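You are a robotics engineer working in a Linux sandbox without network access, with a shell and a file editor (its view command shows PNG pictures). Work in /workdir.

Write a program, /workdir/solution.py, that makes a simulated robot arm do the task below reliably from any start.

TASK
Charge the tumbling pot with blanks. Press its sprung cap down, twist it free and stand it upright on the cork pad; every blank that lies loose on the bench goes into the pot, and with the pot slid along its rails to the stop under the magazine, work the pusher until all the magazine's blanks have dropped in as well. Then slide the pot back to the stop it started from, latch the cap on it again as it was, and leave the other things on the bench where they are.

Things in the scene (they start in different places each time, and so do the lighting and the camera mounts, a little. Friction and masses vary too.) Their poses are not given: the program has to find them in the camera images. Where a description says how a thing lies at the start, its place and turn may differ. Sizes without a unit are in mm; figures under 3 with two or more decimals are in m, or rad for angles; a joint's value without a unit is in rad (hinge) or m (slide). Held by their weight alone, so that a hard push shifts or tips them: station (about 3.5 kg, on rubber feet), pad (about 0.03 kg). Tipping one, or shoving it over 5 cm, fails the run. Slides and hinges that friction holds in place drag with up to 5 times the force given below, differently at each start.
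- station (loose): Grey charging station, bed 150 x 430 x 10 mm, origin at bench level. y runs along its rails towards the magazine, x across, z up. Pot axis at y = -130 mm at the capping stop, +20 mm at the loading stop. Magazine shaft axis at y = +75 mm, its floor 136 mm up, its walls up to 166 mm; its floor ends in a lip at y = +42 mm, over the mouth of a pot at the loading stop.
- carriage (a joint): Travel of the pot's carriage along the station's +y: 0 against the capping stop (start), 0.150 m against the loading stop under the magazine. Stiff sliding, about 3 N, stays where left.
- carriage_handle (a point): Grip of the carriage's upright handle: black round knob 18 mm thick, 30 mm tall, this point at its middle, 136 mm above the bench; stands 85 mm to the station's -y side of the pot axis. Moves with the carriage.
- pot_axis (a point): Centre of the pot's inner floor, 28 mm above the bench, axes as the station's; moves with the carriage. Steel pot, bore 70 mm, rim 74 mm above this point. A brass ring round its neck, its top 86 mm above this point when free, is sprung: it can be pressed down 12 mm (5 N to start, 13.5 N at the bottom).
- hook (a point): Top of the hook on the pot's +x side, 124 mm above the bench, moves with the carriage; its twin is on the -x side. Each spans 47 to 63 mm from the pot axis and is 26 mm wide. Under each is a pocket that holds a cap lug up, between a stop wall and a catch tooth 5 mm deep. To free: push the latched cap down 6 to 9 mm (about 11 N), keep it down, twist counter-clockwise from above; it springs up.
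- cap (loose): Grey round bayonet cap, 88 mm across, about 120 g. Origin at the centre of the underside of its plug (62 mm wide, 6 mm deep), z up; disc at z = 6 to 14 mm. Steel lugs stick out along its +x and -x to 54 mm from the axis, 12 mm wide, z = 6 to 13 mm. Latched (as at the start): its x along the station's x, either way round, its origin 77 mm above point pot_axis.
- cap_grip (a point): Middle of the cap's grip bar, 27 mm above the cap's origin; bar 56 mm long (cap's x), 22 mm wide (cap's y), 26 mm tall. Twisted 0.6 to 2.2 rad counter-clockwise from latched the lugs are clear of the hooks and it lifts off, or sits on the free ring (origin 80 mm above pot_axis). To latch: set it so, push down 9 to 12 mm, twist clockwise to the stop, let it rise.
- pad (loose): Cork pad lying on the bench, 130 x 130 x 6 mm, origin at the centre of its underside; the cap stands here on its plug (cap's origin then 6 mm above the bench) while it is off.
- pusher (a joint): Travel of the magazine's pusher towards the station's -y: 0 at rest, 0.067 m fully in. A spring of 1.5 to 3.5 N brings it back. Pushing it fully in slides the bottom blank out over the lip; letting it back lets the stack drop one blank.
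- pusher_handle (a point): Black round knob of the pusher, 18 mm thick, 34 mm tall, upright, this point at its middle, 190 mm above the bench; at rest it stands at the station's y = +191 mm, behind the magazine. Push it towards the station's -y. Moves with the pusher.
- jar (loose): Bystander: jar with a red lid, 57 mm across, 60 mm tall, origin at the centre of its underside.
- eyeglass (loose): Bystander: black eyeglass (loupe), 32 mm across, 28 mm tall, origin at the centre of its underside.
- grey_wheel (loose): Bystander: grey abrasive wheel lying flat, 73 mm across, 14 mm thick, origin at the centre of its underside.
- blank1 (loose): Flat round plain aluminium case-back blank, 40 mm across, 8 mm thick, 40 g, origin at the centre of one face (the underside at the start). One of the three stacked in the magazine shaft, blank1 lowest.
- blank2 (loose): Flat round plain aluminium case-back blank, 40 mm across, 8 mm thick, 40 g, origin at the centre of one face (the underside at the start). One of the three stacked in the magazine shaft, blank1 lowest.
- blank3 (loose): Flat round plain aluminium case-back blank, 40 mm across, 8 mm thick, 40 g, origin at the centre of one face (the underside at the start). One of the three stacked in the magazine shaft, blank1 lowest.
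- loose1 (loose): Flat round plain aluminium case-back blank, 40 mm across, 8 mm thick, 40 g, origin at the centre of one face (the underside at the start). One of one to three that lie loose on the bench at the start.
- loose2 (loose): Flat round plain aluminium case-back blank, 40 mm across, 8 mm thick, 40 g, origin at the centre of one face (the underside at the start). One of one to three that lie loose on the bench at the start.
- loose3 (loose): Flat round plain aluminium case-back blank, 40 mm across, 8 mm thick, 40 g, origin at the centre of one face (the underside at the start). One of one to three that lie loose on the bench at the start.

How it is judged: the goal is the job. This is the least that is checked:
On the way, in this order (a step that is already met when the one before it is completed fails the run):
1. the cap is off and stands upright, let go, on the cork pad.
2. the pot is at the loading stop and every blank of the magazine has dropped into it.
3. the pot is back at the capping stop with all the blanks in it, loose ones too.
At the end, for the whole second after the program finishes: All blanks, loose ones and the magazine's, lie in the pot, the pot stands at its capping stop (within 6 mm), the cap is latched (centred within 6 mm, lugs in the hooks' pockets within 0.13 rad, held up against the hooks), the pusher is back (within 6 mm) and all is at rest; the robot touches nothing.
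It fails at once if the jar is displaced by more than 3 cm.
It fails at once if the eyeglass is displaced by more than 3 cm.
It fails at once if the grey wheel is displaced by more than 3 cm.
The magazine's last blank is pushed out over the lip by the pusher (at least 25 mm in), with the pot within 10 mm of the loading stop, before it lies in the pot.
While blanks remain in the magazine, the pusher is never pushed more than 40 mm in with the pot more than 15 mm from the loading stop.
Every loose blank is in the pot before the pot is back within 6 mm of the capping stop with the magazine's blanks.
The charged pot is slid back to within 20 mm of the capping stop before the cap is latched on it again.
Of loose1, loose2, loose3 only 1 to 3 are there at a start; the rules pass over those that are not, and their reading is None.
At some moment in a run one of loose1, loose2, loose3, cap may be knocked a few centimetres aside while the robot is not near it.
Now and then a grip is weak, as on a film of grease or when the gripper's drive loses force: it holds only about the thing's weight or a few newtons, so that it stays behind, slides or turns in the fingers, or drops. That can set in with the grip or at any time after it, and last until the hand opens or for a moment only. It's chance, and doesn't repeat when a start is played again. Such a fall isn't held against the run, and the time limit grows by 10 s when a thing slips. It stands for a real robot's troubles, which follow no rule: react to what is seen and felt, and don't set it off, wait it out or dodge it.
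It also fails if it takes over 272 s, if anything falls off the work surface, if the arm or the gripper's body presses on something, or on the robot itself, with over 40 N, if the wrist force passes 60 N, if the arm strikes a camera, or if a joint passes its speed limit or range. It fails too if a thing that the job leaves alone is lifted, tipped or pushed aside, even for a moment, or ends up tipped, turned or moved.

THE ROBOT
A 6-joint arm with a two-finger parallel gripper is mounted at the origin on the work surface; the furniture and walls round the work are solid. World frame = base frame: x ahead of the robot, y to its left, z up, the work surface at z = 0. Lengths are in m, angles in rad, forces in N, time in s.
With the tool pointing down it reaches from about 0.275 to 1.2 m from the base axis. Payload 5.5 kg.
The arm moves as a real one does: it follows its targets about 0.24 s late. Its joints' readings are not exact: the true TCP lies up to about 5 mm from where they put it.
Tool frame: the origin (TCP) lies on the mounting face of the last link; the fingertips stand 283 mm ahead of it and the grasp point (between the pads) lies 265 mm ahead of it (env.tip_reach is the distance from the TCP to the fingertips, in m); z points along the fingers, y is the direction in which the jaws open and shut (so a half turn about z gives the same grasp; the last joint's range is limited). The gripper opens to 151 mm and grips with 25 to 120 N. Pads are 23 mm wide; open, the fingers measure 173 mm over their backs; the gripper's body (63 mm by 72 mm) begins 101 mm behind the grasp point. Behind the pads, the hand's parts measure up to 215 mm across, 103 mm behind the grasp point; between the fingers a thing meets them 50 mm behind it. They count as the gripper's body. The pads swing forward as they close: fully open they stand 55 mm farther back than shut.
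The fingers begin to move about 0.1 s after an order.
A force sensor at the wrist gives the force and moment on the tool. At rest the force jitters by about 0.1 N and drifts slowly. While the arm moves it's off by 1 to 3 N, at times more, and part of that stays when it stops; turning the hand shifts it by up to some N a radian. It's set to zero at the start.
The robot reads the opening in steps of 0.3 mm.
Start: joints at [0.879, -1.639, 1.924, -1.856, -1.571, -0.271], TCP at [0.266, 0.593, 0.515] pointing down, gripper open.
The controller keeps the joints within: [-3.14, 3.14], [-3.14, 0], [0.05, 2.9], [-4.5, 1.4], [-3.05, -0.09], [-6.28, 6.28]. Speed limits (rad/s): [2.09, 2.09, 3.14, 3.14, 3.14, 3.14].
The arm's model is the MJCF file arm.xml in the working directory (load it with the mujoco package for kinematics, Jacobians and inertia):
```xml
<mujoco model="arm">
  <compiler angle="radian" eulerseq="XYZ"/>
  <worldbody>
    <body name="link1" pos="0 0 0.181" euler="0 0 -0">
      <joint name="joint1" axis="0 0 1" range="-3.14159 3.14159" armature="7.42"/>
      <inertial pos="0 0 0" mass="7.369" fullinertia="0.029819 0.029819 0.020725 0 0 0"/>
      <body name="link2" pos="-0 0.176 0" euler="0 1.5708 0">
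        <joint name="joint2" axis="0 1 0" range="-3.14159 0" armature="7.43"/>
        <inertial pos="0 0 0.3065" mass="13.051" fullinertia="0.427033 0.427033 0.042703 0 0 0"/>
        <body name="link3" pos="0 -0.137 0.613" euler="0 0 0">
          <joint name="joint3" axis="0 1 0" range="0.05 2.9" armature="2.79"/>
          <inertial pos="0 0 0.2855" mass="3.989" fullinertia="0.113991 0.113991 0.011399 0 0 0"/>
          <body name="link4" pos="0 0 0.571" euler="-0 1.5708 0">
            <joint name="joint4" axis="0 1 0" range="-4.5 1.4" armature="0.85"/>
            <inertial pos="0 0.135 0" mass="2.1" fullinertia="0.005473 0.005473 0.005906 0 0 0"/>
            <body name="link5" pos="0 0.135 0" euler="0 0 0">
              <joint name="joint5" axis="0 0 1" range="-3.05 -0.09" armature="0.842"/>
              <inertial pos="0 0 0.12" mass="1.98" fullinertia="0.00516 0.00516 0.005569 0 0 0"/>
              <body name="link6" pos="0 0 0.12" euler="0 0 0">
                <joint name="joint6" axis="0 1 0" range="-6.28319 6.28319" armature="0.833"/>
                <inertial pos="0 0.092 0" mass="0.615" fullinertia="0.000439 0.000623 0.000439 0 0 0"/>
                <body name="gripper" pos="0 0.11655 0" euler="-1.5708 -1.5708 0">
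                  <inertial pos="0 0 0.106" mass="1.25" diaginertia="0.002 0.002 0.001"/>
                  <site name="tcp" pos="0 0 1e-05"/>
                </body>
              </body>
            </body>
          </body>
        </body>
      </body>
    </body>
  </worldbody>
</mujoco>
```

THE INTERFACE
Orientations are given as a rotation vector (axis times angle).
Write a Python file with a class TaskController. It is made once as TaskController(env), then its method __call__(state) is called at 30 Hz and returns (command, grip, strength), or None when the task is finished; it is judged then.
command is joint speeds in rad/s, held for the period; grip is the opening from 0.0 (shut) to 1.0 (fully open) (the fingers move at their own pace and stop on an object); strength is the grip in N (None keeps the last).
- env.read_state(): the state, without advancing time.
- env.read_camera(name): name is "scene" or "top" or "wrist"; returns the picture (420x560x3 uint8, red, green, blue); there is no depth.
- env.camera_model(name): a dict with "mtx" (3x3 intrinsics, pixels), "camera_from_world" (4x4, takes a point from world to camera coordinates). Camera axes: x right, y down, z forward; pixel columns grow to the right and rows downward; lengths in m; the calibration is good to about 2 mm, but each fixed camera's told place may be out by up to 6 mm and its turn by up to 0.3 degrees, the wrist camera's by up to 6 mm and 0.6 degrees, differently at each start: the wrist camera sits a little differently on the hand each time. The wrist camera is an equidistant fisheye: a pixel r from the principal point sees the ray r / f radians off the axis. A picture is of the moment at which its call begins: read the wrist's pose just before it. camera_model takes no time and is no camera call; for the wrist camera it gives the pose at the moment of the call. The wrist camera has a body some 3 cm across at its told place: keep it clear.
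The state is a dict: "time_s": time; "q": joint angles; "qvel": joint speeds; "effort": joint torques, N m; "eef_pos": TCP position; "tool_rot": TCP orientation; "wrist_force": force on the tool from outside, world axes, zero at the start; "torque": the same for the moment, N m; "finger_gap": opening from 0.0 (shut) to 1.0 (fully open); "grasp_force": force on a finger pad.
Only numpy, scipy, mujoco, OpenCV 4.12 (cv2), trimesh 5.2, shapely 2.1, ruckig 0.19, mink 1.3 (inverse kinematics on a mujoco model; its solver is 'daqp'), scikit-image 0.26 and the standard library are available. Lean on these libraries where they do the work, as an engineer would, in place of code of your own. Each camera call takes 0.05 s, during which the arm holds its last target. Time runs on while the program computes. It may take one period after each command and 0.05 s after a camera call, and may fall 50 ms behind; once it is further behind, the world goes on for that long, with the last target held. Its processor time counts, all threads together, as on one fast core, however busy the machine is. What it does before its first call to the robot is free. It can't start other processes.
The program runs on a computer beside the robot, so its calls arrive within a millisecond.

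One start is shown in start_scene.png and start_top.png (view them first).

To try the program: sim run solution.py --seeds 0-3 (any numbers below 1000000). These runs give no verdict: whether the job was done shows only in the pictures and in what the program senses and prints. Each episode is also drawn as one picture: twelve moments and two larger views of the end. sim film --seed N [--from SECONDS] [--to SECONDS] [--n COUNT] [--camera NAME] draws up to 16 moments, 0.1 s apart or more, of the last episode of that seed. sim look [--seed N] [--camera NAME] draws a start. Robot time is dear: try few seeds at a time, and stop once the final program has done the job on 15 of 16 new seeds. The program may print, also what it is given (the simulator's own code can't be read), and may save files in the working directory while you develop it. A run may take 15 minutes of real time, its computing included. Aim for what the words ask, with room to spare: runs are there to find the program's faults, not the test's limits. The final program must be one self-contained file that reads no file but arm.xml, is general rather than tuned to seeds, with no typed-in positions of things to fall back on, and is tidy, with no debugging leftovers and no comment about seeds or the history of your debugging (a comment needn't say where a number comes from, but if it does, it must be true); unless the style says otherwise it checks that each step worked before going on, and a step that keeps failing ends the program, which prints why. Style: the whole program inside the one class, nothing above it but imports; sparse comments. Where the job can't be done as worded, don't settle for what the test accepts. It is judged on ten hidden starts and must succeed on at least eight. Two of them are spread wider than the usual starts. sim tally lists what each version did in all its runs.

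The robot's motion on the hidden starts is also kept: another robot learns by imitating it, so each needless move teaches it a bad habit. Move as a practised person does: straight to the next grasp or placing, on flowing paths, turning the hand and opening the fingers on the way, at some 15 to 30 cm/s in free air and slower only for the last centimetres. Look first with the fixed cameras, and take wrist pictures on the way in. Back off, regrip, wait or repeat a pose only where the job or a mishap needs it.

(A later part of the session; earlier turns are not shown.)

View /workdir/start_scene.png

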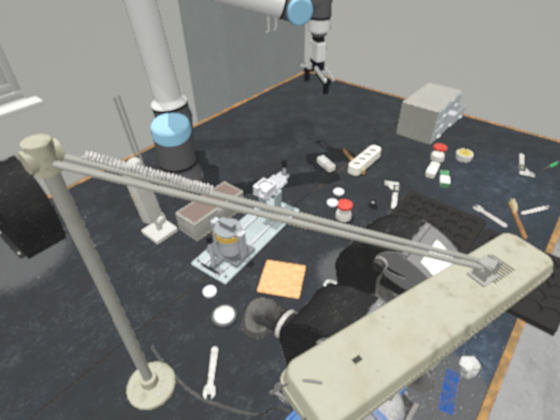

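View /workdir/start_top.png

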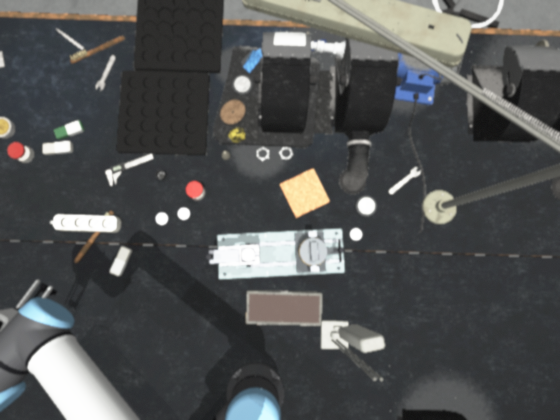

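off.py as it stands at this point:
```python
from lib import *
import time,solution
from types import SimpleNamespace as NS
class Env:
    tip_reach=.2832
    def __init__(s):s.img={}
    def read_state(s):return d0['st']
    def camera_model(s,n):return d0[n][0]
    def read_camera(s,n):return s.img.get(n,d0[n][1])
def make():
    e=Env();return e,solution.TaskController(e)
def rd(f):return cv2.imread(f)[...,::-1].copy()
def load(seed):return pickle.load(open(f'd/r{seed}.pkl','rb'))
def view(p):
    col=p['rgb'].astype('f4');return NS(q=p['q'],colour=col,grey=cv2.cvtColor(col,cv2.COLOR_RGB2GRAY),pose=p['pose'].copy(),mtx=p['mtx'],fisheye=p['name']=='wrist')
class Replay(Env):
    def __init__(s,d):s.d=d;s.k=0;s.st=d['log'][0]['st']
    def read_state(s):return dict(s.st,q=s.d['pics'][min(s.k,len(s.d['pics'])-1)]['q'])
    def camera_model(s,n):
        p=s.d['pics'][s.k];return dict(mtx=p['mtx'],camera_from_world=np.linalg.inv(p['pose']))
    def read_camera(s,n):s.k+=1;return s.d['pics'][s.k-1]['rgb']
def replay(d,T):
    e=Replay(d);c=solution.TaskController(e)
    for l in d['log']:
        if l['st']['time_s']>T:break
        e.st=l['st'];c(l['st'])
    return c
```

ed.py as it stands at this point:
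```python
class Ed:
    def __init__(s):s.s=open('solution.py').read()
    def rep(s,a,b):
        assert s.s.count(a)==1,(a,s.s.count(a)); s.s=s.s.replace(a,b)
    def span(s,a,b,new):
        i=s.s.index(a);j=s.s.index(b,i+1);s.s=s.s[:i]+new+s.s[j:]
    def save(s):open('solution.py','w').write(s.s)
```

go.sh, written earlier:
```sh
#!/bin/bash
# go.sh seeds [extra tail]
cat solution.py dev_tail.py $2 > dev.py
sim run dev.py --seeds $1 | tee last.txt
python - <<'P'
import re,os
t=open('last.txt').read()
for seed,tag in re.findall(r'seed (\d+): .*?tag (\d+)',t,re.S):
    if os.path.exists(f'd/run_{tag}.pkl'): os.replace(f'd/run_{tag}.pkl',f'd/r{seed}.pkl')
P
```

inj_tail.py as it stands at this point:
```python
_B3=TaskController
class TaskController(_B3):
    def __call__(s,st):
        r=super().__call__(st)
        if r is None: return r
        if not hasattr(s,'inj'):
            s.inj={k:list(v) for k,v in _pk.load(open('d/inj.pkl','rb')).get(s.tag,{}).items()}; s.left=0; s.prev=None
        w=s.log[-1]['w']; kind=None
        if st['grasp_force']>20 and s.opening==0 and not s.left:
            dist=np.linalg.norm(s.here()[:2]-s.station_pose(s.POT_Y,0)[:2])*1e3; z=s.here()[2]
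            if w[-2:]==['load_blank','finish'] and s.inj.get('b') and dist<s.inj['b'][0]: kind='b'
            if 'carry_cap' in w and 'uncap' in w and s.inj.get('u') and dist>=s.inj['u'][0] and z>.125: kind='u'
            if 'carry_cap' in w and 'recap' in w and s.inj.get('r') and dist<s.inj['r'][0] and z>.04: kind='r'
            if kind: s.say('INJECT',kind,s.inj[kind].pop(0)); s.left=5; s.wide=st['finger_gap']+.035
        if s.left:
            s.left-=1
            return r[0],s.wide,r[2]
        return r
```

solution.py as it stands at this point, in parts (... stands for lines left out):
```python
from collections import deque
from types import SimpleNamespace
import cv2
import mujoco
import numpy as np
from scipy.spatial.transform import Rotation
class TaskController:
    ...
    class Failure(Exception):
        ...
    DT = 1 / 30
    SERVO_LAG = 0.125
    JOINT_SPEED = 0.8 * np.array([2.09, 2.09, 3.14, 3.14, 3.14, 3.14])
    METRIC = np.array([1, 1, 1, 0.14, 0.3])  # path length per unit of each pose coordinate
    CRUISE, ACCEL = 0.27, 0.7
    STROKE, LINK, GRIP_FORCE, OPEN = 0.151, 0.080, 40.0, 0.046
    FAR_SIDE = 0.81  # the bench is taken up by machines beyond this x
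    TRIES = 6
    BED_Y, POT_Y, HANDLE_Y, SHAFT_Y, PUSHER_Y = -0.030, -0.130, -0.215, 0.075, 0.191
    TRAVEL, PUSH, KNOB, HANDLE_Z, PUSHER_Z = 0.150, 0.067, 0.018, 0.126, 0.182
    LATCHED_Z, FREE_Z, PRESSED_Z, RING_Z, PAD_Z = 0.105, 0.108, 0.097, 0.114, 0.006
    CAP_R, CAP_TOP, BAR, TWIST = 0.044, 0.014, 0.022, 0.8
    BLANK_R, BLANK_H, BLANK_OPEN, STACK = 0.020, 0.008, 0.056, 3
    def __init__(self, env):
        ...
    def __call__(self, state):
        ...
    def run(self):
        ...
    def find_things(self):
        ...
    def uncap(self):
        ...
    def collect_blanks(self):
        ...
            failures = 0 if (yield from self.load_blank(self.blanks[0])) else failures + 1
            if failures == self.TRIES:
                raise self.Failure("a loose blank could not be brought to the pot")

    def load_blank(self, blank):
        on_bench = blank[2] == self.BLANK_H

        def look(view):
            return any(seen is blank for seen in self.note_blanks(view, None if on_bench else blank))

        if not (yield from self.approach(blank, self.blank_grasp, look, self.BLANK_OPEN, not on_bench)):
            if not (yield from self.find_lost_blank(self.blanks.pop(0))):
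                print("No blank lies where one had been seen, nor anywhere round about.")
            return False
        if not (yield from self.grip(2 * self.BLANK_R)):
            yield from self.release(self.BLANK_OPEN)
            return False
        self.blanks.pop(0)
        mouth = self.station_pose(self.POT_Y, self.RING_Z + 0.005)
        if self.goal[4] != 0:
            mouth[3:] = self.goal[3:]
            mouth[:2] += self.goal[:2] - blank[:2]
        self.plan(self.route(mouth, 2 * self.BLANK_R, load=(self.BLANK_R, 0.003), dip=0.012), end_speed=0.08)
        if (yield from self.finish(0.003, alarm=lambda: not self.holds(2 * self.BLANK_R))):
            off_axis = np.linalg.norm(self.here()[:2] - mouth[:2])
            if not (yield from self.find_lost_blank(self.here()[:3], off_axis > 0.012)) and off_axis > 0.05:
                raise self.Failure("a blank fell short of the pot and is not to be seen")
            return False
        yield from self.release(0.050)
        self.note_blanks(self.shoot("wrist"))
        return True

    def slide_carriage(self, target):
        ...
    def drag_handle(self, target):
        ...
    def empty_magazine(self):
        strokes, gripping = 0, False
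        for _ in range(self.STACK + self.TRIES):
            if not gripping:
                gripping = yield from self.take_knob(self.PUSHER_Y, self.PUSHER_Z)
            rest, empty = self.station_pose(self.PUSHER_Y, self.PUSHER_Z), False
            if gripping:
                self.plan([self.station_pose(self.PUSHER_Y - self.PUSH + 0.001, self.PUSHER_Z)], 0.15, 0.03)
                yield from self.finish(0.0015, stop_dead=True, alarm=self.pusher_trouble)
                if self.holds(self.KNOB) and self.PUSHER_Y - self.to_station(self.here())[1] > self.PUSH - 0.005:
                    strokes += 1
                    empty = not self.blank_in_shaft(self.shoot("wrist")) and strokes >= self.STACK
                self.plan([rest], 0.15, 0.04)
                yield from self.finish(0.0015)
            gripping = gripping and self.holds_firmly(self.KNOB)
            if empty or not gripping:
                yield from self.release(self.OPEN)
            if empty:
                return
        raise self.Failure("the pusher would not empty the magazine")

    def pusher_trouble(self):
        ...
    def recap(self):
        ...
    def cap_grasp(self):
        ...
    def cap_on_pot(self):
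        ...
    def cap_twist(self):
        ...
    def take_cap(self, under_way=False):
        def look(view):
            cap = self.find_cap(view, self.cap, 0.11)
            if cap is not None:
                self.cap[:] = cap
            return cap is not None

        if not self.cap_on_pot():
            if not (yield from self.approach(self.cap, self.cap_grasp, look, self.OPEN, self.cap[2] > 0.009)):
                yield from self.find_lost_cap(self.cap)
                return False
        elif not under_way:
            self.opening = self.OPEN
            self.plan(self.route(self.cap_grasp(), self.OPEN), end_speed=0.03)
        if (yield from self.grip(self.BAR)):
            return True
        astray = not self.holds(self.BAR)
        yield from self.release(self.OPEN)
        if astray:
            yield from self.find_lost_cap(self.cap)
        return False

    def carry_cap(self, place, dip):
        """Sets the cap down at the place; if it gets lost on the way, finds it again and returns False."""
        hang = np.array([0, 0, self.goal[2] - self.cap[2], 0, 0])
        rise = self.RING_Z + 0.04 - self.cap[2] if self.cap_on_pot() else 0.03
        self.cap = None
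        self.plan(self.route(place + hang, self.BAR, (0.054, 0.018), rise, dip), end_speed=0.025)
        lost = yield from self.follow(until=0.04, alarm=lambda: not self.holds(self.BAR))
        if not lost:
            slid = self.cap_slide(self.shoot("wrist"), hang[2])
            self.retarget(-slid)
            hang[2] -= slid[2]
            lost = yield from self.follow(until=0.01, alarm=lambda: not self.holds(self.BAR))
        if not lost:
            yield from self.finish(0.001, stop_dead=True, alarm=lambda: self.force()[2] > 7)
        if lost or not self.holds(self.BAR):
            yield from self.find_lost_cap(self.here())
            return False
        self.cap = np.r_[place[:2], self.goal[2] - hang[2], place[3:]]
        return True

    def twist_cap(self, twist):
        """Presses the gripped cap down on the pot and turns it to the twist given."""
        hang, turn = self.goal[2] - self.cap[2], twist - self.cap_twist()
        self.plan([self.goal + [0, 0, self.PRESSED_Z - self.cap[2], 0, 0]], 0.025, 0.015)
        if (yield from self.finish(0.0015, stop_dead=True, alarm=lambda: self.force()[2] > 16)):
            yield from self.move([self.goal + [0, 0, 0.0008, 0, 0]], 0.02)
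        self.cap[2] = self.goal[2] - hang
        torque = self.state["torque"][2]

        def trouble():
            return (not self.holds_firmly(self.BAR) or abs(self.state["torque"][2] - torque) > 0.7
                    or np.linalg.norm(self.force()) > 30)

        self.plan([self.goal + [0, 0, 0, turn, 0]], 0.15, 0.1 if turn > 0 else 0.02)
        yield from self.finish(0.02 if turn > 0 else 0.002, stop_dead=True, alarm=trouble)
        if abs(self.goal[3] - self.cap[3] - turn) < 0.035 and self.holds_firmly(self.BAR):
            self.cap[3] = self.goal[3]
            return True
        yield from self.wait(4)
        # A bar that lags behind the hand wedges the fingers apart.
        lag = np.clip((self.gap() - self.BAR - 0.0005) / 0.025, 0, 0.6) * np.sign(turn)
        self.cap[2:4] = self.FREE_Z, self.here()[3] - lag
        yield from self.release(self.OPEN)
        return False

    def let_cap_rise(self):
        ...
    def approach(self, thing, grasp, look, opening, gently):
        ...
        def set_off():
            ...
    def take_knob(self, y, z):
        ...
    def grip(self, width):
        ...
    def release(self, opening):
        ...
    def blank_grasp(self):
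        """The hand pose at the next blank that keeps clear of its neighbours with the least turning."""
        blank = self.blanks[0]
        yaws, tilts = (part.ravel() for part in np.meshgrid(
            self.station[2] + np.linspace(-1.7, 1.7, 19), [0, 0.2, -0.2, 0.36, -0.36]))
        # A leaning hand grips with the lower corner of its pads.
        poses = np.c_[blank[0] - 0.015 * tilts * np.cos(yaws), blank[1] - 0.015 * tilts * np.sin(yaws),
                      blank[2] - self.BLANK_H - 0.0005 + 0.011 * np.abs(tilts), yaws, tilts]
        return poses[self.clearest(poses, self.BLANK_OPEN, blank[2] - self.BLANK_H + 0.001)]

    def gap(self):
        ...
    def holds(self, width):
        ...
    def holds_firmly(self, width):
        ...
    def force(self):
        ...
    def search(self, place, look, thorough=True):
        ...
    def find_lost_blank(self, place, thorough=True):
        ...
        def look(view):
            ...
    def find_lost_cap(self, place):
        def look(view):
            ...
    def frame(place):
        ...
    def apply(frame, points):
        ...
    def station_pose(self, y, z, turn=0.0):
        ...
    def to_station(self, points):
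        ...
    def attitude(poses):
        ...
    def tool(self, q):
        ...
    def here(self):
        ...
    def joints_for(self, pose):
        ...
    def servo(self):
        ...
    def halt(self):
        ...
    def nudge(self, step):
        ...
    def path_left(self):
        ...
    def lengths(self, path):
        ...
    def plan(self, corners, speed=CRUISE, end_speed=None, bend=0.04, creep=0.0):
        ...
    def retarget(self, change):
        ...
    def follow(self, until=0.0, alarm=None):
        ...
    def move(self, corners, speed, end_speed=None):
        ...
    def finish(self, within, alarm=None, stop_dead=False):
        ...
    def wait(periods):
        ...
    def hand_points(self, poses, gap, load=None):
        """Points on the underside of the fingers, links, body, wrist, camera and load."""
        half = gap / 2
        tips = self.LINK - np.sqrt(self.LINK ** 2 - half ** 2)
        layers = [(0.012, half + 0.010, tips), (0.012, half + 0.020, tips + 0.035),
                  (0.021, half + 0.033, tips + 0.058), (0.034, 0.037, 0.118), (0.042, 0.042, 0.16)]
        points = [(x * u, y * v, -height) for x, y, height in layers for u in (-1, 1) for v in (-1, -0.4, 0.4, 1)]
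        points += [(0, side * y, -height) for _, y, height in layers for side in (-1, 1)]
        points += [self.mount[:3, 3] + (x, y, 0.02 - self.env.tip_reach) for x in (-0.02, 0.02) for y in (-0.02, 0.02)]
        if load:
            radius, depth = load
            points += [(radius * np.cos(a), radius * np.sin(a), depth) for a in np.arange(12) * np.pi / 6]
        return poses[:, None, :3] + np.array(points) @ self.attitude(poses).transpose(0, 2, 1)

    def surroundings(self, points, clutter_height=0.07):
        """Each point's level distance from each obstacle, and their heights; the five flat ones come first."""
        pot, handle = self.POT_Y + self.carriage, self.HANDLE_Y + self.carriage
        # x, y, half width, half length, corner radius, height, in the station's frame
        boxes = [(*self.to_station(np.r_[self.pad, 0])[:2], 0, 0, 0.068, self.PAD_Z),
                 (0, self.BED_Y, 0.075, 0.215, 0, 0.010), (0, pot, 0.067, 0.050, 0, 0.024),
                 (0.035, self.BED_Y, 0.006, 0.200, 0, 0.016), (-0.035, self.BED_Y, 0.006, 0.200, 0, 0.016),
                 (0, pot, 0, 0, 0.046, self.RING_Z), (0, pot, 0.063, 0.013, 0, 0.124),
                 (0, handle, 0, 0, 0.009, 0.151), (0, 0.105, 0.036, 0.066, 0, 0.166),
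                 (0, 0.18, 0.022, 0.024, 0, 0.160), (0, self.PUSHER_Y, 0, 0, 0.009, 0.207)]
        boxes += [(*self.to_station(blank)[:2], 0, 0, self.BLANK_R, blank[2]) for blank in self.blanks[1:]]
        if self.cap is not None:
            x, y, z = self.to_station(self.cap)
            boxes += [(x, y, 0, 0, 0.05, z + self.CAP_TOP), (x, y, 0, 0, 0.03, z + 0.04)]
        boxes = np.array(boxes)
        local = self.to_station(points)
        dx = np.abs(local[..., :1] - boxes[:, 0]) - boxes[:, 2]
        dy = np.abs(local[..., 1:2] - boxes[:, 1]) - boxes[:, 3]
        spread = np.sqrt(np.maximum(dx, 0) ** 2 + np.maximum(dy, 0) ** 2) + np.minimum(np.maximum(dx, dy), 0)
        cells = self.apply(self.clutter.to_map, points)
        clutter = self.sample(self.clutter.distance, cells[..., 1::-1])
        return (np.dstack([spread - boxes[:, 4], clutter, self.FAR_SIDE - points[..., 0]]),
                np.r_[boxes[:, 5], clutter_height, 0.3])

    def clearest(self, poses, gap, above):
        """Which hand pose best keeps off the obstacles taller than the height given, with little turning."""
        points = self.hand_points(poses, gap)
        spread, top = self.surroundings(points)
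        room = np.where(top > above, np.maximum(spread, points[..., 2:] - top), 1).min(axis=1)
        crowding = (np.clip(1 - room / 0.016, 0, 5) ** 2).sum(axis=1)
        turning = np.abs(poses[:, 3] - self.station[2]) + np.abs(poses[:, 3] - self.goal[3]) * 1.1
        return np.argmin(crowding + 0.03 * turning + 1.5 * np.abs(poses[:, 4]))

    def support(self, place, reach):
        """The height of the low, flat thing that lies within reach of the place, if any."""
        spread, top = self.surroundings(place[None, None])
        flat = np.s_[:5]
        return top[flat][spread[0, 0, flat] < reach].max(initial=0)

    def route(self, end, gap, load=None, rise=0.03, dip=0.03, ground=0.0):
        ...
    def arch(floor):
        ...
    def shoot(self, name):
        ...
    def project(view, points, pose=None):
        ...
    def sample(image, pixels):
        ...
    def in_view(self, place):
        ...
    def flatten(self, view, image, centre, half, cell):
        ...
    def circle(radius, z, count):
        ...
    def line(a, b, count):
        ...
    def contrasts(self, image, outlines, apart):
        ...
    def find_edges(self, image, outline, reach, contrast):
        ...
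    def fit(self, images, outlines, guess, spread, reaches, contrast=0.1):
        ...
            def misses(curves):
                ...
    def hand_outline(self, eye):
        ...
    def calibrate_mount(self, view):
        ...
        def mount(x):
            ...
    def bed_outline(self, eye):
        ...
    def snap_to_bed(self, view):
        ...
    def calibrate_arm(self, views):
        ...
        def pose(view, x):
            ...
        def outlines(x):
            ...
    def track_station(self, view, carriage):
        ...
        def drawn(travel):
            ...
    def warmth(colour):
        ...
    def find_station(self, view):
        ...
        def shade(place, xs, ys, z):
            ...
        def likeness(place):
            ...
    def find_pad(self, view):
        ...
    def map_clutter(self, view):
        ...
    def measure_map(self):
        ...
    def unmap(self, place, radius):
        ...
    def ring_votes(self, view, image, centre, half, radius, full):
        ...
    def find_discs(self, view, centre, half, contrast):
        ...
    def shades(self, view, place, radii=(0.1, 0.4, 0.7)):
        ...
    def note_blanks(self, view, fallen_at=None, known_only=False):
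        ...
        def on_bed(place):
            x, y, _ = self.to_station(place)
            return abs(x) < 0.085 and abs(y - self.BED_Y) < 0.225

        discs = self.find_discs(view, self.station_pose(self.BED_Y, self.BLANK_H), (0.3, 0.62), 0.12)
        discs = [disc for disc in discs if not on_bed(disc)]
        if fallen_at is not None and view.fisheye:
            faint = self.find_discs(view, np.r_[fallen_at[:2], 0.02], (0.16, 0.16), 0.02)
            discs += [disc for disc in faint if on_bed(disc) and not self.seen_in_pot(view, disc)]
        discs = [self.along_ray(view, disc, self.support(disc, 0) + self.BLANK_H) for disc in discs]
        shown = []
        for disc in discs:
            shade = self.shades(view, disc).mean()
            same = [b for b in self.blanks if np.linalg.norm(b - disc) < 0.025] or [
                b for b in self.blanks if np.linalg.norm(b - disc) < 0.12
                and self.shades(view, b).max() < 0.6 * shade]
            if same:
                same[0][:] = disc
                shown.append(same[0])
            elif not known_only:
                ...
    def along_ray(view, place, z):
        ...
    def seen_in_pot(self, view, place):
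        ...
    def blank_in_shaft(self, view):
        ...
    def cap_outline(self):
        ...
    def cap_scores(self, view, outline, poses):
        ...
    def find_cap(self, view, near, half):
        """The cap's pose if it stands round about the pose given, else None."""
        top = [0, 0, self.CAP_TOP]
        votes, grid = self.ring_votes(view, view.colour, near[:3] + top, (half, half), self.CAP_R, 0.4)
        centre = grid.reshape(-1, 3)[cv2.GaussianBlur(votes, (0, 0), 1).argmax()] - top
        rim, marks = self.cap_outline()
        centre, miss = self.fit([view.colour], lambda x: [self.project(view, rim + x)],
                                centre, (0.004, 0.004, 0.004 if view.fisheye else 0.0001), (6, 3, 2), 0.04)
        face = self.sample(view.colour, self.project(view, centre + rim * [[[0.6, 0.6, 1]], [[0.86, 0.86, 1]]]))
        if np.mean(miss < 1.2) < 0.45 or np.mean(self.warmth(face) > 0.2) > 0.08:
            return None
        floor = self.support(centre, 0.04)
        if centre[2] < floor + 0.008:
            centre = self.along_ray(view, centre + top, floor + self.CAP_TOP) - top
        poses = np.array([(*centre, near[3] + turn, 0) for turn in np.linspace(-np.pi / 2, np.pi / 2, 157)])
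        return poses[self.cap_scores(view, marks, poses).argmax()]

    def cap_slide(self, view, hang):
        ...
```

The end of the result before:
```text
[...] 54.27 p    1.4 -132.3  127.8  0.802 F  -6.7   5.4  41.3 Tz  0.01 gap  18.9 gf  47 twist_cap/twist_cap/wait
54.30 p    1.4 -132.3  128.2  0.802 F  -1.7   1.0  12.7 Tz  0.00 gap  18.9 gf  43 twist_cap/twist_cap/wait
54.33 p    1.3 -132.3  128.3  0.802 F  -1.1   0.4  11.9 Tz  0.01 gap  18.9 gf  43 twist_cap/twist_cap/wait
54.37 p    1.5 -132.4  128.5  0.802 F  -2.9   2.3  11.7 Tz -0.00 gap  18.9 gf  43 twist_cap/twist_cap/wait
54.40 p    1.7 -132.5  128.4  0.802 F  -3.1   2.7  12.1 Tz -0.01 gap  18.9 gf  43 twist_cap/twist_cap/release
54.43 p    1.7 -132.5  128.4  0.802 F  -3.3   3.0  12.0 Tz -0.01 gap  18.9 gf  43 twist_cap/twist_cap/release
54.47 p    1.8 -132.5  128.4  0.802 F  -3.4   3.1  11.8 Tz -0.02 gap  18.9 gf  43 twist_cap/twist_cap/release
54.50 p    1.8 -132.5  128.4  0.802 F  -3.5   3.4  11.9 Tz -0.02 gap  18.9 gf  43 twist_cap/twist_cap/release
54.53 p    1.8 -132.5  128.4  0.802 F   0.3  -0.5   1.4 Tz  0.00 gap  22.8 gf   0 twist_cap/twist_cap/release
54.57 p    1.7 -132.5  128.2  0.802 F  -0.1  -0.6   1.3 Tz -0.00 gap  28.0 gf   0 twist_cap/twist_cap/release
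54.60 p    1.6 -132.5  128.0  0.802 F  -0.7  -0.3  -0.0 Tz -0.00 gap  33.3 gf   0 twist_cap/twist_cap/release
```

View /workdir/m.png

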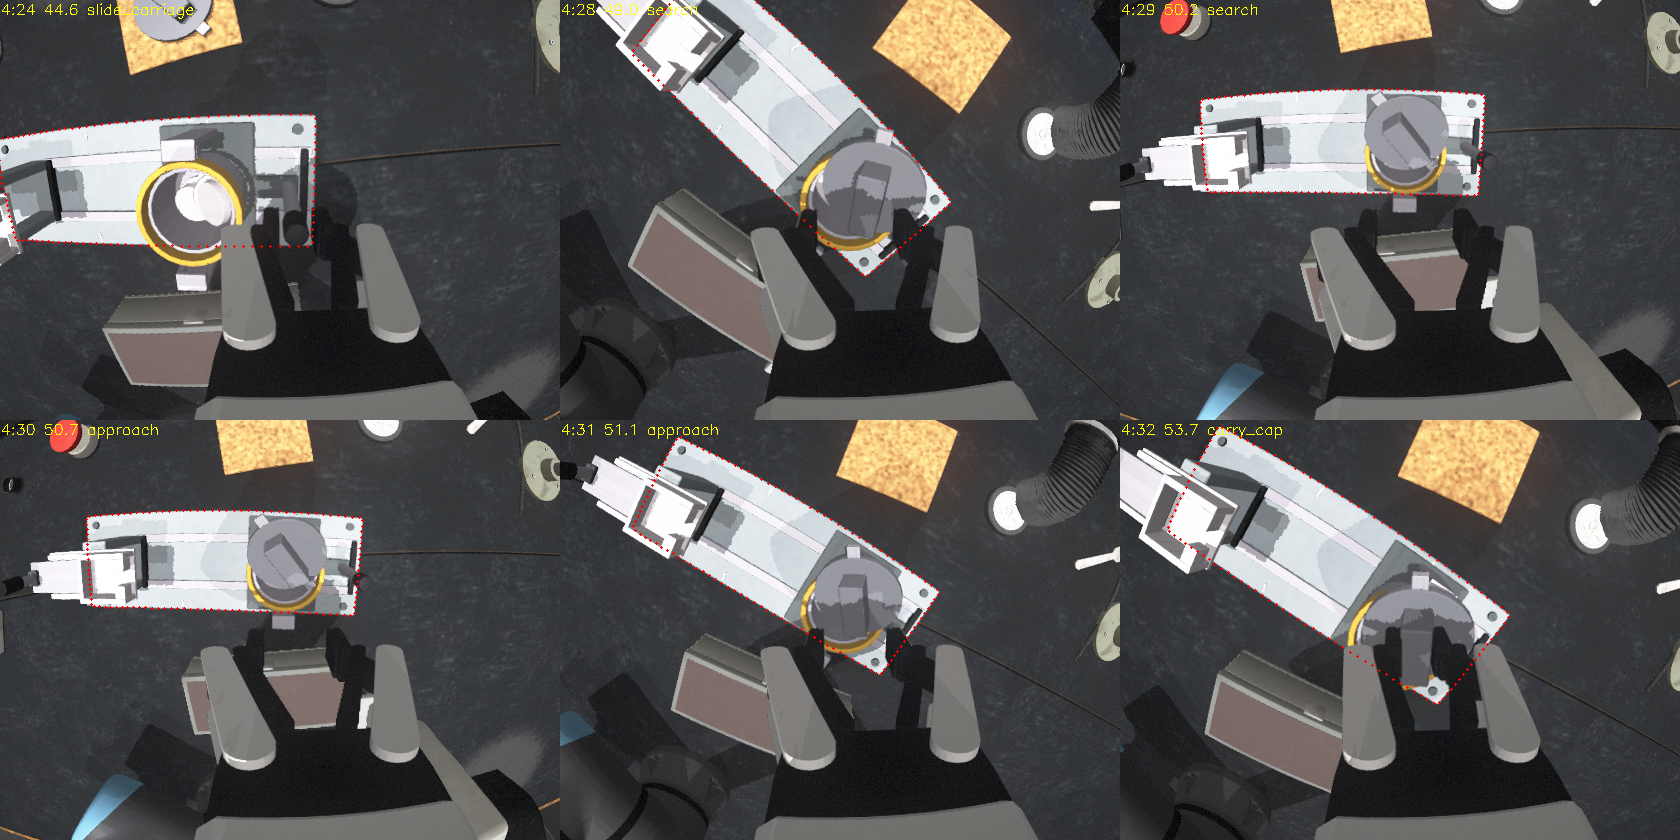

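```bash
cd /workdir && timeout 1500 python pile.py "[[(0,11)]*3,[(0,7)]*3,[(0,0)]*3,[(0,11)]*2]" "[.03,.05]" 32
```

```bash
cd /workdir && cat > t10.py <<'P'
from off import *
import sys,glob,re
e,c=make()
for f in sorted(glob.glob('d/r*.pkl')):
    m=re.match(r'd/r(\d+).pkl',f)
    if not m: continue
    d=load(m[1])
    if 'station' not in d['pics'][-1] or 'carriage' not in d['pics'][-1]: continue
    out=[];neg=[]
    for i,p in enumerate(d['pics']):
        if p['station'] is None or p['by']=='find_things': continue
        c.station=p['station'];c.pad=d['pad'];c.clutter=NS(to_map=np.eye(4),distance=np.ones((3,3),'f4'));v=view(p);c.carriage=p['carriage']
        def go(near,h):
            r=c.find_cap(v,near,h)
            if r is None: return None
            return (c.to_station(r)*1e3).round().astype(int).tolist(),round(float(c.cap_scores(v,c.cap_outline()[1],r[None])[0]),2),int(c.project(v,r[:3])[1])
        if p['by']=='search' or (p['by']=='approach' and p['t']>d['log'][-1]['st']['time_s']-16):
            seat=c.station_pose(c.POT_Y,c.FREE_Z,.8)
            print(m[1],i,p['by'],p['name'],'pad',go(np.r_[d['pad'],.006,c.station[2]+.8,0],.16),'seat',go(seat,.03),'seatwide',go(seat,.11))
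P
python t10.py
```

```text
[(0, 11), (0, 11), (0, 11)] 0.03 [46. 51. 54. 76.] blocked 0.03 y of top 1.0
[(0, 11), (0, 11), (0, 11)] 0.05 [46. 51. 61. 67.] blocked 0.00 y of top 1.0
[(0, 7), (0, 7), (0, 7)] 0.03 [ 41.  50.  53. 127.] blocked 0.03 y of top 1.0
[(0, 7), (0, 7), (0, 7)] 0.05 [47. 51. 54. 72.] blocked 0.03 y of top -9.0
[(0, 0), (0, 0), (0, 0)] 0.03 [36. 48. 56. 80.] blocked 0.03 y of top -11.0
[(0, 0), (0, 0), (0, 0)] 0.05 [32. 41. 52. 66.] blocked 0.00 y of top 0.0
[(0, 11), (0, 11)] 0.03 [40. 47. 54. 56.] blocked 0.00 y of top 0.0
[(0, 11), (0, 11)] 0.05 [40. 48. 59. 69.] blocked 0.03 y of top 9.0
```

```text
1 5 search wrist pad ([139, -51, 0], 0.74, 192) seat None seatwide None
1 12 search wrist pad ([190, 51, 6], 0.63, 25) seat None seatwide None
1 13 search wrist pad None seat None seatwide None
1 14 search top pad None seat None seatwide None
1 15 search wrist pad ([28, 97, 16], 0.43, 58) seat None seatwide None
1 16 search top pad None seat ([-2, -129, 108], 0.62, 223) seatwide ([-2, -129, 108], 0.62, 223)
1 17 search wrist pad ([190, 50, 6], 0.79, 75) seat None seatwide None
1 18 search top pad None seat None seatwide None
1 31 approach wrist pad None seat None seatwide None
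1 32 approach wrist pad ([190, 53, 6], 0.85, 180) seat None seatwide None
14 14 approach wrist pad ([223, -153, 6], 0.7, 81) seat None seatwide None
14 15 approach wrist pad ([224, -152, 6], 0.7, 177) seat None seatwide None
18 8 search wrist pad None seat None seatwide None
18 9 search wrist pad None seat None seatwide None
18 21 approach wrist pad ([100, -371, 6], 0.71, 164) seat None seatwide None
18 22 approach wrist pad ([100, -371, 6], 0.67, 198) seat None seatwide None
2 18 approach wrist pad ([207, -44, 6], 0.82, 77) seat None seatwide None
2 19 approach wrist pad ([207, -44, 6], 0.86, 176) seat None seatwide None
21 14 approach wrist pad None seat None seatwide None
21 15 approach wrist pad ([46, -353, 6], 0.79, 196) seat None seatwide None
28 20 approach wrist pad ([204, -225, 6], 0.85, 85) seat None seatwide None
28 21 approach wrist pad ([204, -225, 6], 0.88, 174) seat None seatwide None
3 5 search wrist pad ([121, -109, 0], 0.55, 269) seat None seatwide None
3 12 search wrist pad None seat None seatwide None
3 25 approach wrist pad ([186, 29, 6], 0.58, 72) seat None seatwide None
3 26 approach wrist pad ([186, 32, 6], 0.5, 187) seat None seatwide None
4 9 search wrist pad ([203, -93, 6], 0.82, 36) seat None seatwide None
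4 12 search wrist pad None seat None seatwide None
4 28 search wrist pad None seat None seatwide None
4 29 search wrist pad None seat ([28, -130, 109], 0.45, 128) seatwide ([28, -130, 108], 0.45, 128)
4 30 approach wrist pad None seat ([28, -130, 110], 0.46, 129) seatwide ([28, -130, 110], 0.46, 129)
4 31 approach wrist pad None seat ([19, -130, 118], 0.59, 178) seatwide ([19, -130, 118], 0.59, 178)
42 17 approach wrist pad ([82, 281, 6], 0.83, 111) seat None seatwide None
42 18 approach wrist pad ([82, 281, 6], 0.83, 174) seat None seatwide None
5 8 search wrist pad ([190, -256, 6], 0.9, 65) seat None seatwide None
5 19 approach wrist pad ([191, -256, 6], 0.86, 99) seat None seatwide None
5 20 approach wrist pad ([191, -255, 6], 0.87, 175) seat None seatwide None
```

```bash
cd /workdir && timeout 3000 python pile.py "[[(0,10)]*3,[(0,0)]*3,[(0,-6)]*3,[(8,0),(-6,5),(0,-7)]]" "[.045,.065]" 80
```

```text
[(0, 10), (0, 10), (0, 10)] 0.045 [44. 51. 55. 74.] blocked 0.04 y of top -1.0
[(0, 10), (0, 10), (0, 10)] 0.065 [48. 52. 64. 86.] blocked 0.06 y of top -1.0
[(0, 0), (0, 0), (0, 0)] 0.045 [37. 47. 56. 85.] blocked 0.05 y of top -7.0
[(0, 0), (0, 0), (0, 0)] 0.065 [36. 51. 71. 86.] blocked 0.12 y of top -5.0
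[(0, -6), (0, -6), (0, -6)] 0.045 [33. 46. 58. 80.] blocked 0.09 y of top -8.0
[(0, -6), (0, -6), (0, -6)] 0.065 [32. 48. 79. 87.] blocked 0.17 y of top -3.0
[(8, 0), (-6, 5), (0, -7)] 0.045 [39. 48. 64. 80.] blocked 0.05 y of top -1.0
[(8, 0), (-6, 5), (0, -7)] 0.065 [ 40.  50.  70. 335.] blocked 0.11 y of top -8.0
```

```bash
cd /workdir && cat > e1.py <<'P'
from ed import Ed
e=Ed()
# loading
e.rep("""        mouth = self.station_pose(self.POT_Y, self.RING_Z + 0.005)
""","""        mouth = self.station_pose(self.POT_Y + 0.006, self.RING_Z + 0.005)
""")
e.rep("off_axis > 0.012))","off_axis > 0.02))")
e.rep("""                self.plan([self.station_pose(self.PUSHER_Y - self.PUSH + 0.001, self.PUSHER_Z)], 0.15, 0.03)
""","""                # A blank that tips slowly over the lip is less apt to land on edge, in the cap's way.
                self.plan([self.station_pose(self.PUSHER_Y - self.PUSH + 0.001, self.PUSHER_Z)], 0.15, 0.04, creep=0.026)
""")
e.rep("empty = not self.blank_in_shaft(self.shoot(\"wrist\")) and strokes >= self.STACK","empty = strokes >= self.STACK and not self.blank_in_shaft(self.shoot(\"wrist\"))")
# cap
e.rep("""        def look(view):
            cap = self.find_cap(view, self.cap, 0.11)
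""","""        perched = self.cap[2] > 0.009

        def look(view):
            cap = self.find_cap(view, self.cap, 0.03 if perched else 0.11)
""")
e.rep("look, self.OPEN, self.cap[2] > 0.009)","look, self.OPEN, perched)")
e.rep("self.cap = np.r_[place[:2], self.goal[2] - hang[2], place[3:]]","self.cap = np.r_[place[:2], min(place[2], self.goal[2] - hang[2]), place[3:]]")
e.rep("""0, 0]], 0.025, 0.015)
        if (yield from self.finish(0.0015, stop_dead=True, alarm=lambda: self.force()[2] > 16)):
            yield from self.move([self.goal + [0, 0, 0.0008, 0, 0]], 0.02)
""","""0, 0]], 0.015)
        if (yield from self.finish(0.0015, stop_dead=True, alarm=lambda: self.force()[2] > 16)):
            yield from self.move([self.goal + [0, 0, 0.0008, 0, 0]], 0.02)
            yield from self.wait(8)
""")
e.rep("""        return poses[self.cap_scores(view, marks, poses).argmax()]
""","""        scores = self.cap_scores(view, marks, poses)
        return poses[scores.argmax()] if scores.max() > 0.44 else None
""")
# top glance
e.rep("""            if same:
                same[0][:] = disc
""","""            if same:
                if view.fisheye or np.linalg.norm(same[0] - disc) > 0.012:
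                    same[0][:] = disc
""")
# hand points
e.span("        points = [(x * u, y * v, -height)","        points += [self.mount","""        points = [(u, v, -height) for x, y, height in layers for u in across(x) for v in across(y)]
""")
e.rep("""        half = gap / 2
        tips =""","""        def across(half_width):
            return np.linspace(-half_width, half_width, int(half_width / 0.009) + 2)

        half = gap / 2
        tips =""")
e.rep("for x in (-0.02, 0.02) for y in (-0.02, 0.02)]","for x in across(0.02) for y in across(0.02)]")
e.save()
P
python e1.py; cat > t11.py <<'P'
from off import *
e,c=make();d=load(3);r=replay(d,4.0)
import time
r.goal=r.station_pose(0,.2);r.queue.clear();r.cap=np.r_[r.pad,.006,0,0]
print(r.hand_points(r.goal[None],.056).shape)
for loc in [(37,-208,24),(25,-215,18),(60,-215,18),(90,-130,8),(100,-215,8),(0,-275,8),(0,-30,18),(55,-40,18),(55,75,18),(100,75,8),(0,230,8),(0,260,8)]:
    r.blanks=[r.apply(r.frame(r.station),np.array(loc)*1e-3)]
    t=time.process_time();g=r.blank_grasp();t1=time.process_time();p=r.route(g,.056,dip=.05,ground=.08);t2=time.process_time()
    pts=r.hand_points(g[None],.056);sp,top=r.surroundings(pts);room=np.maximum(sp,pts[...,2:]-top).min(1)[0];room[top<=loc[2]*1e-3-.007]=1
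    # room along the descent
    desc=np.linspace(p[-2],p[-1],12);pts=r.hand_points(desc,.056);sp,top=r.surroundings(pts);rd_=np.maximum(sp,pts[...,2:]-top).min((0,1));rd_[top<=loc[2]*1e-3-.007]=1
    print(loc,'yaw %.2f tilt %.2f room %.0f (obst %d) descent %.0f (%d)'%(g[3]-r.station[2],g[4],room.min()*1e3,room.argmin(),rd_.min()*1e3,rd_.argmin()),'ms %.0f %.0f'%((t1-t)*1e3,(t2-t1)*1e3))
P
python t11.py
```

```text
(1, 153, 3)
(37, -208, 24) yaw -1.51 tilt 0.00 room -4 (obst 7) descent -4 (7) ms 8 12
(25, -215, 18) yaw -1.70 tilt 0.00 room -5 (obst 7) descent -5 (7) ms 8 15
(60, -215, 18) yaw -0.76 tilt 0.20 room 2 (obst 3) descent 2 (3) ms 9 13
(90, -130, 8) yaw 0.00 tilt 0.20 room 1 (obst 13) descent 1 (13) ms 8 12
(100, -215, 8) yaw 0.00 tilt 0.00 room 13 (obst 1) descent 13 (1) ms 8 11
(0, -275, 8) yaw -1.51 tilt 0.00 room 10 (obst 7) descent 10 (7) ms 8 11
(0, -30, 18) yaw 0.00 tilt 0.00 room -6 (obst 5) descent -6 (5) ms 8 11
(55, -40, 18) yaw 1.13 tilt 0.00 room -1 (obst 3) descent -1 (3) ms 8 11
(55, 75, 18) yaw 0.00 tilt 0.20 room 3 (obst 3) descent 3 (3) ms 8 11
(100, 75, 8) yaw 0.00 tilt 0.00 room 13 (obst 1) descent 13 (1) ms 8 10
(0, 230, 8) yaw 1.51 tilt 0.20 room 2 (obst 13) descent 2 (13) ms 8 11
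(0, 260, 8) yaw 1.51 tilt 0.00 room 0 (obst 13) descent 0 (13) ms 8 11
```

```bash
cd /workdir && cat > e2.py <<'P'
from ed import Ed
e=Ed()
e.span("    def clearest(","        turning =","""    def room(self, poses, gap, above):
        \"\"\"Each hand pose's clearance from each obstacle that is taller than the height given.\"\"\"
        points = self.hand_points(poses, gap)
        spread, top = self.surroundings(points)
        return np.where(top > above, np.maximum(spread, points[..., 2:] - top), 1).min(axis=1)

    def clearest(self, poses, gap, above):
        \"\"\"Which hand pose best keeps off the obstacles, with little turning.\"\"\"
        room = self.room(poses, gap, above)
        crowding = (np.clip(1 - room / 0.016, 0, 5) ** 2).sum(axis=1) + 10 * (room[:, self.UPRIGHTS] < 0.004).any(axis=1)
""")
e.rep("""        flat = np.s_[:5]
        return top[flat][spread[0, 0, flat] < reach].max(initial=0)""","""        return top[self.FLATS][spread[0, 0, self.FLATS] < reach].max(initial=0)""")
e.rep("and their heights; the five flat ones come first.","and the obstacles' heights.")
e.rep("""    TRIES = 6
""","""    FLATS, UPRIGHTS = slice(0, 5), slice(5, 11)  # among the boxes of surroundings()
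    TRIES = 6
""")
e.rep("""        if not (yield from self.approach(blank, self.blank_grasp""","""        if not on_bench and not self.carriage and self.to_station(blank)[1] < self.POT_Y - 0.05:
            yield from self.slide_carriage(0.09)  # takes the handle out of the way
        if not (yield from self.approach(blank, self.blank_grasp""")
e.rep("self.station_pose(self.POT_Y + 0.006, self.RING_Z + 0.005)","self.station_pose(self.POT_Y + self.carriage + 0.006, self.RING_Z + 0.005)")
e.rep("""        return poses[self.clearest(poses, self.BLANK_OPEN, blank[2] - self.BLANK_H + 0.001)]
""","""        grasp = poses[self.clearest(poses, self.BLANK_OPEN, blank[2] - self.BLANK_H + 0.001)]
        if self.room(grasp[None], self.BLANK_OPEN, 0)[0, self.UPRIGHTS].min() < 0.002:
            raise self.Failure("a blank lies where the hand has no room to grip it")
        return grasp
""")
e.save()
P
python e2.py; sed -i 's/    t=time.process_time();g=r.blank_grasp();t1/    try: r.blank_grasp()\n    except r.Failure as w: print(loc,w); continue\n    t=time.process_time();g=r.blank_grasp();t1/; s/(0,230,8),(0,260,8)/(0,230,8),(0,260,8),(0,-60,18),(55,-100,32),(55,-165,32),(0,0,18),(20,-50,24),(100,-130,8),(0,-265,8)/' t11.py; python t11.py
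```

```text
(1, 153, 3)
(37, -208, 24) yaw -0.57 tilt 0.20 room -1 (obst 2) descent -1 (2) ms 6 7
(25, -215, 18) a blank lies where the hand has no room to grip it
(60, -215, 18) yaw -0.76 tilt 0.20 room 2 (obst 3) descent 2 (3) ms 6 7
(90, -130, 8) yaw 0.00 tilt 0.20 room 1 (obst 13) descent 1 (13) ms 6 7
(100, -215, 8) yaw 0.00 tilt 0.00 room 13 (obst 1) descent 13 (1) ms 6 7
(0, -275, 8) yaw -1.51 tilt 0.00 room 10 (obst 7) descent 10 (7) ms 6 7
(0, -30, 18) yaw -1.32 tilt 0.00 room -1 (obst 3) descent -1 (3) ms 7 7
(55, -40, 18) yaw 1.13 tilt 0.00 room -1 (obst 3) descent -1 (3) ms 6 7
(55, 75, 18) yaw 0.00 tilt 0.20 room 3 (obst 3) descent 3 (3) ms 8 9
(100, 75, 8) yaw 0.00 tilt 0.00 room 13 (obst 1) descent 13 (1) ms 8 10
(0, 230, 8) yaw 1.51 tilt 0.20 room 2 (obst 13) descent 2 (13) ms 8 9
(0, 260, 8) yaw 1.51 tilt 0.00 room 0 (obst 13) descent 0 (13) ms 8 9
(0, -60, 18) yaw -1.51 tilt -0.20 room -2 (obst 3) descent -2 (3) ms 8 8
(55, -100, 32) a blank lies where the hand has no room to grip it
(55, -165, 32) a blank lies where the hand has no room to grip it
(0, 0, 18) yaw -1.32 tilt 0.20 room -2 (obst 3) descent -2 (3) ms 6 7
(20, -50, 24) yaw 1.51 tilt 0.00 room 14 (obst 5) descent 14 (5) ms 6 7
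(100, -130, 8) yaw 0.00 tilt 0.20 room 0 (obst 13) descent 0 (13) ms 6 6
(0, -265, 8) yaw -1.51 tilt 0.00 room 6 (obst 1) descent 6 (1) ms 6 7
```

```bash
cd /workdir && python - <<'P'
import pickle
s=open('inj_tail.py').read()
s=s.replace("            if kind: s.say","            if 'twist_cap' in w and s.inj.get('t') and s.inj['t'][0][0] in w and abs(s.here()[3]-s.station[2]-s.inj['t'][0][1])<.03: kind='t'\n            if kind: s.say")
open('inj_tail.py','w').write(s)
d=pickle.load(open('d/inj.pkl','rb'));print(d)
d['419291']=dict(t=[('uncap',.15),('recap',.3)])
pickle.dump(d,open('d/inj.pkl','wb'))
P
./go.sh 0,2,4 inj_tail.py
```

```text
{'391931': {'b': [300, 110], 'u': [0], 'r': [150]}, '401138': {'b': [90], 'u': [60], 'r': [20]}, '420647': {'b': [55], 'u': [120]}, '382599': {'b': [140, 35], 'r': [75]}}
seed 0: ran (76.97 s)
  peaks (forces smoothed over 0.04 s; joint_speed as a share of its limit): {'wrist_N': 31.19, 'joint_speed': 0.35}
  printed:
    tag 391931
    3.1 blanks [[109.0, -290.0], [-13.0, 323.0], [-30.0, 394.0]] pad [189.  32.]
    6.5 INJECT u 0
    6.6 LOST cap at [   5. -127.  152.]
    8.5  cap [   9. -125.  113.] 0.82
    16.6 INJECT b 300
    16.8 LOST blank at [ 109. -289.   -0.]
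    17.3  blanks [[-13.0, 323.0, 8.0], [-30.0, 394.0, 8.0], [109.0, -289.0, 8.0]]
    19.8 INJECT b 110
    20.0 LOST blank at [  45. -191.  132.]
    20.5  blanks [[-13.0, 323.0, 8.0], [-30.0, 394.0, 8.0], [40.0, -201.0, 24.0]]
    23.6 track: moved [ 0.1  0.2 -0.1] carriage 90.6 hand 91.3
    24.8 approach: seen True moved [10. -2. -6.]
    24.8 tilted grasp [  50. -202.   18.] 0.0 0.36
    30.8 approach: seen True moved [-1.  5.  0.]
    43.6 track: moved [0.1 0.1 0.6] carriage 151.2 hand 151.3
    52.1 shaft False
    57.5 track: moved [-0.2 -0.6 -1.5] carriage 0.3 hand -1.4
    61.4 INJECT r 150
    61.6 LOST cap at [ 80. -64. 158.]
    62.1  cap [104. -30.  10.] 0.68
    66.2 cap slid [ -2.1  -1.4 -18. ]
    69.0 TWIST failed 0.23
    72.3 RISE failed
    The pot is charged and capped.
    weak [(16.7, 'load_blank'), (19.9, 'load_blank'), (61.5, 'carry_cap')] late [(28.6, 0.13), (34.4, 0.13)]
seed 2: ran (61.15 s)
  peaks (forces smoothed over 0.04 s; joint_speed as a share of its limit): {'wrist_N': 28.01, 'joint_speed': 0.34}
  printed:
    tag 419291
    3.2 blanks [[159.0, -351.0], [27.0, 261.0], [-125.0, 361.0]] pad [207. -43.]
    5.7 INJECT t ('uncap', 0.15)
    6.2 TWIST failed 0.27
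    10.0 cap slid [ -1.2  -0.9 -15. ]
    18.3 tilted grasp [ 27. 262.   8.] 0.38 0.2
    19.6 LOST blank at [ 24. 260.  11.]
    20.1  blanks [[-125.0, 361.0, 8.0], [27.0, 262.0, 8.0]]
    20.8 tilted grasp [ 26. 263.   8.] 0.38 0.2
    34.7 track: moved [-0.3  1.3  2.9] carriage 150.5 hand 151.5
    43.2 shaft False
    48.6 track: moved [-0.3 -0.5 -1.5] carriage -0.1 hand -1.5
    55.2 INJECT t ('recap', 0.3)
    55.6 TWIST failed 0.21
    The pot is charged and capped.
    weak [(5.8, 'twist_cap'), (19.5, 'load_blank'), (55.3, 'twist_cap')] late [(16.0, 0.13), (24.5, 0.13)]
seed 4: stopped at 58.35 s: the force at the wrist passed 60 N (58.35 s)
  peaks (forces smoothed over 0.04 s; joint_speed as a share of its limit): {'wrist_N': 63.14, 'joint_speed': 0.44}
  printed:
    tag 382599
    3.1 blanks [[57.0, 377.0], [145.0, 255.0], [151.0, -243.0]] pad [203. -92.]
    11.7 INJECT b 140
    11.8 LOST blank at [  85. -190.  127.]
    12.3  blanks [[145.0, 255.0, 8.0], [57.0, 377.0, 8.0], [122.0, -216.0, 8.0]]
    15.6 INJECT b 35
    15.7 LOST blank at [   8. -129.  142.]
    16.2  blanks [[145.0, 255.0, 8.0], [57.0, 377.0, 8.0]]
    32.0 track: moved [-0.1  0.6  0.2] carriage 150.6 hand 151.3
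    40.5 shaft False
    45.9 track: moved [-0.1 -0.2 -0.6] carriage 0.2 hand -1.0
    49.0 LOST cap at [200. -93.  56.]
    49.5  cap [202. -92.   6.] 0.78
    51.7 LOST cap at [200. -92.  56.]
    52.3  cap [202. -91.   6.] 0.76
    55.2 INJECT r 75
    55.4 LOST cap at [  36. -124.  163.]
    57.1  cap [  33. -118.   24.] 0.56
    58.3 approach: seen False moved [0. 0. 0. 0. 0.]
    58.3 LOST cap at [  33. -118.   24.]
seed 0 drawn, picture: /workdir/pics/film_49_0.png
seed 2 drawn, picture: /workdir/pics/film_49_2.png
seed 4 drawn, picture: /workdir/pics/film_49_4.png
3 run
```

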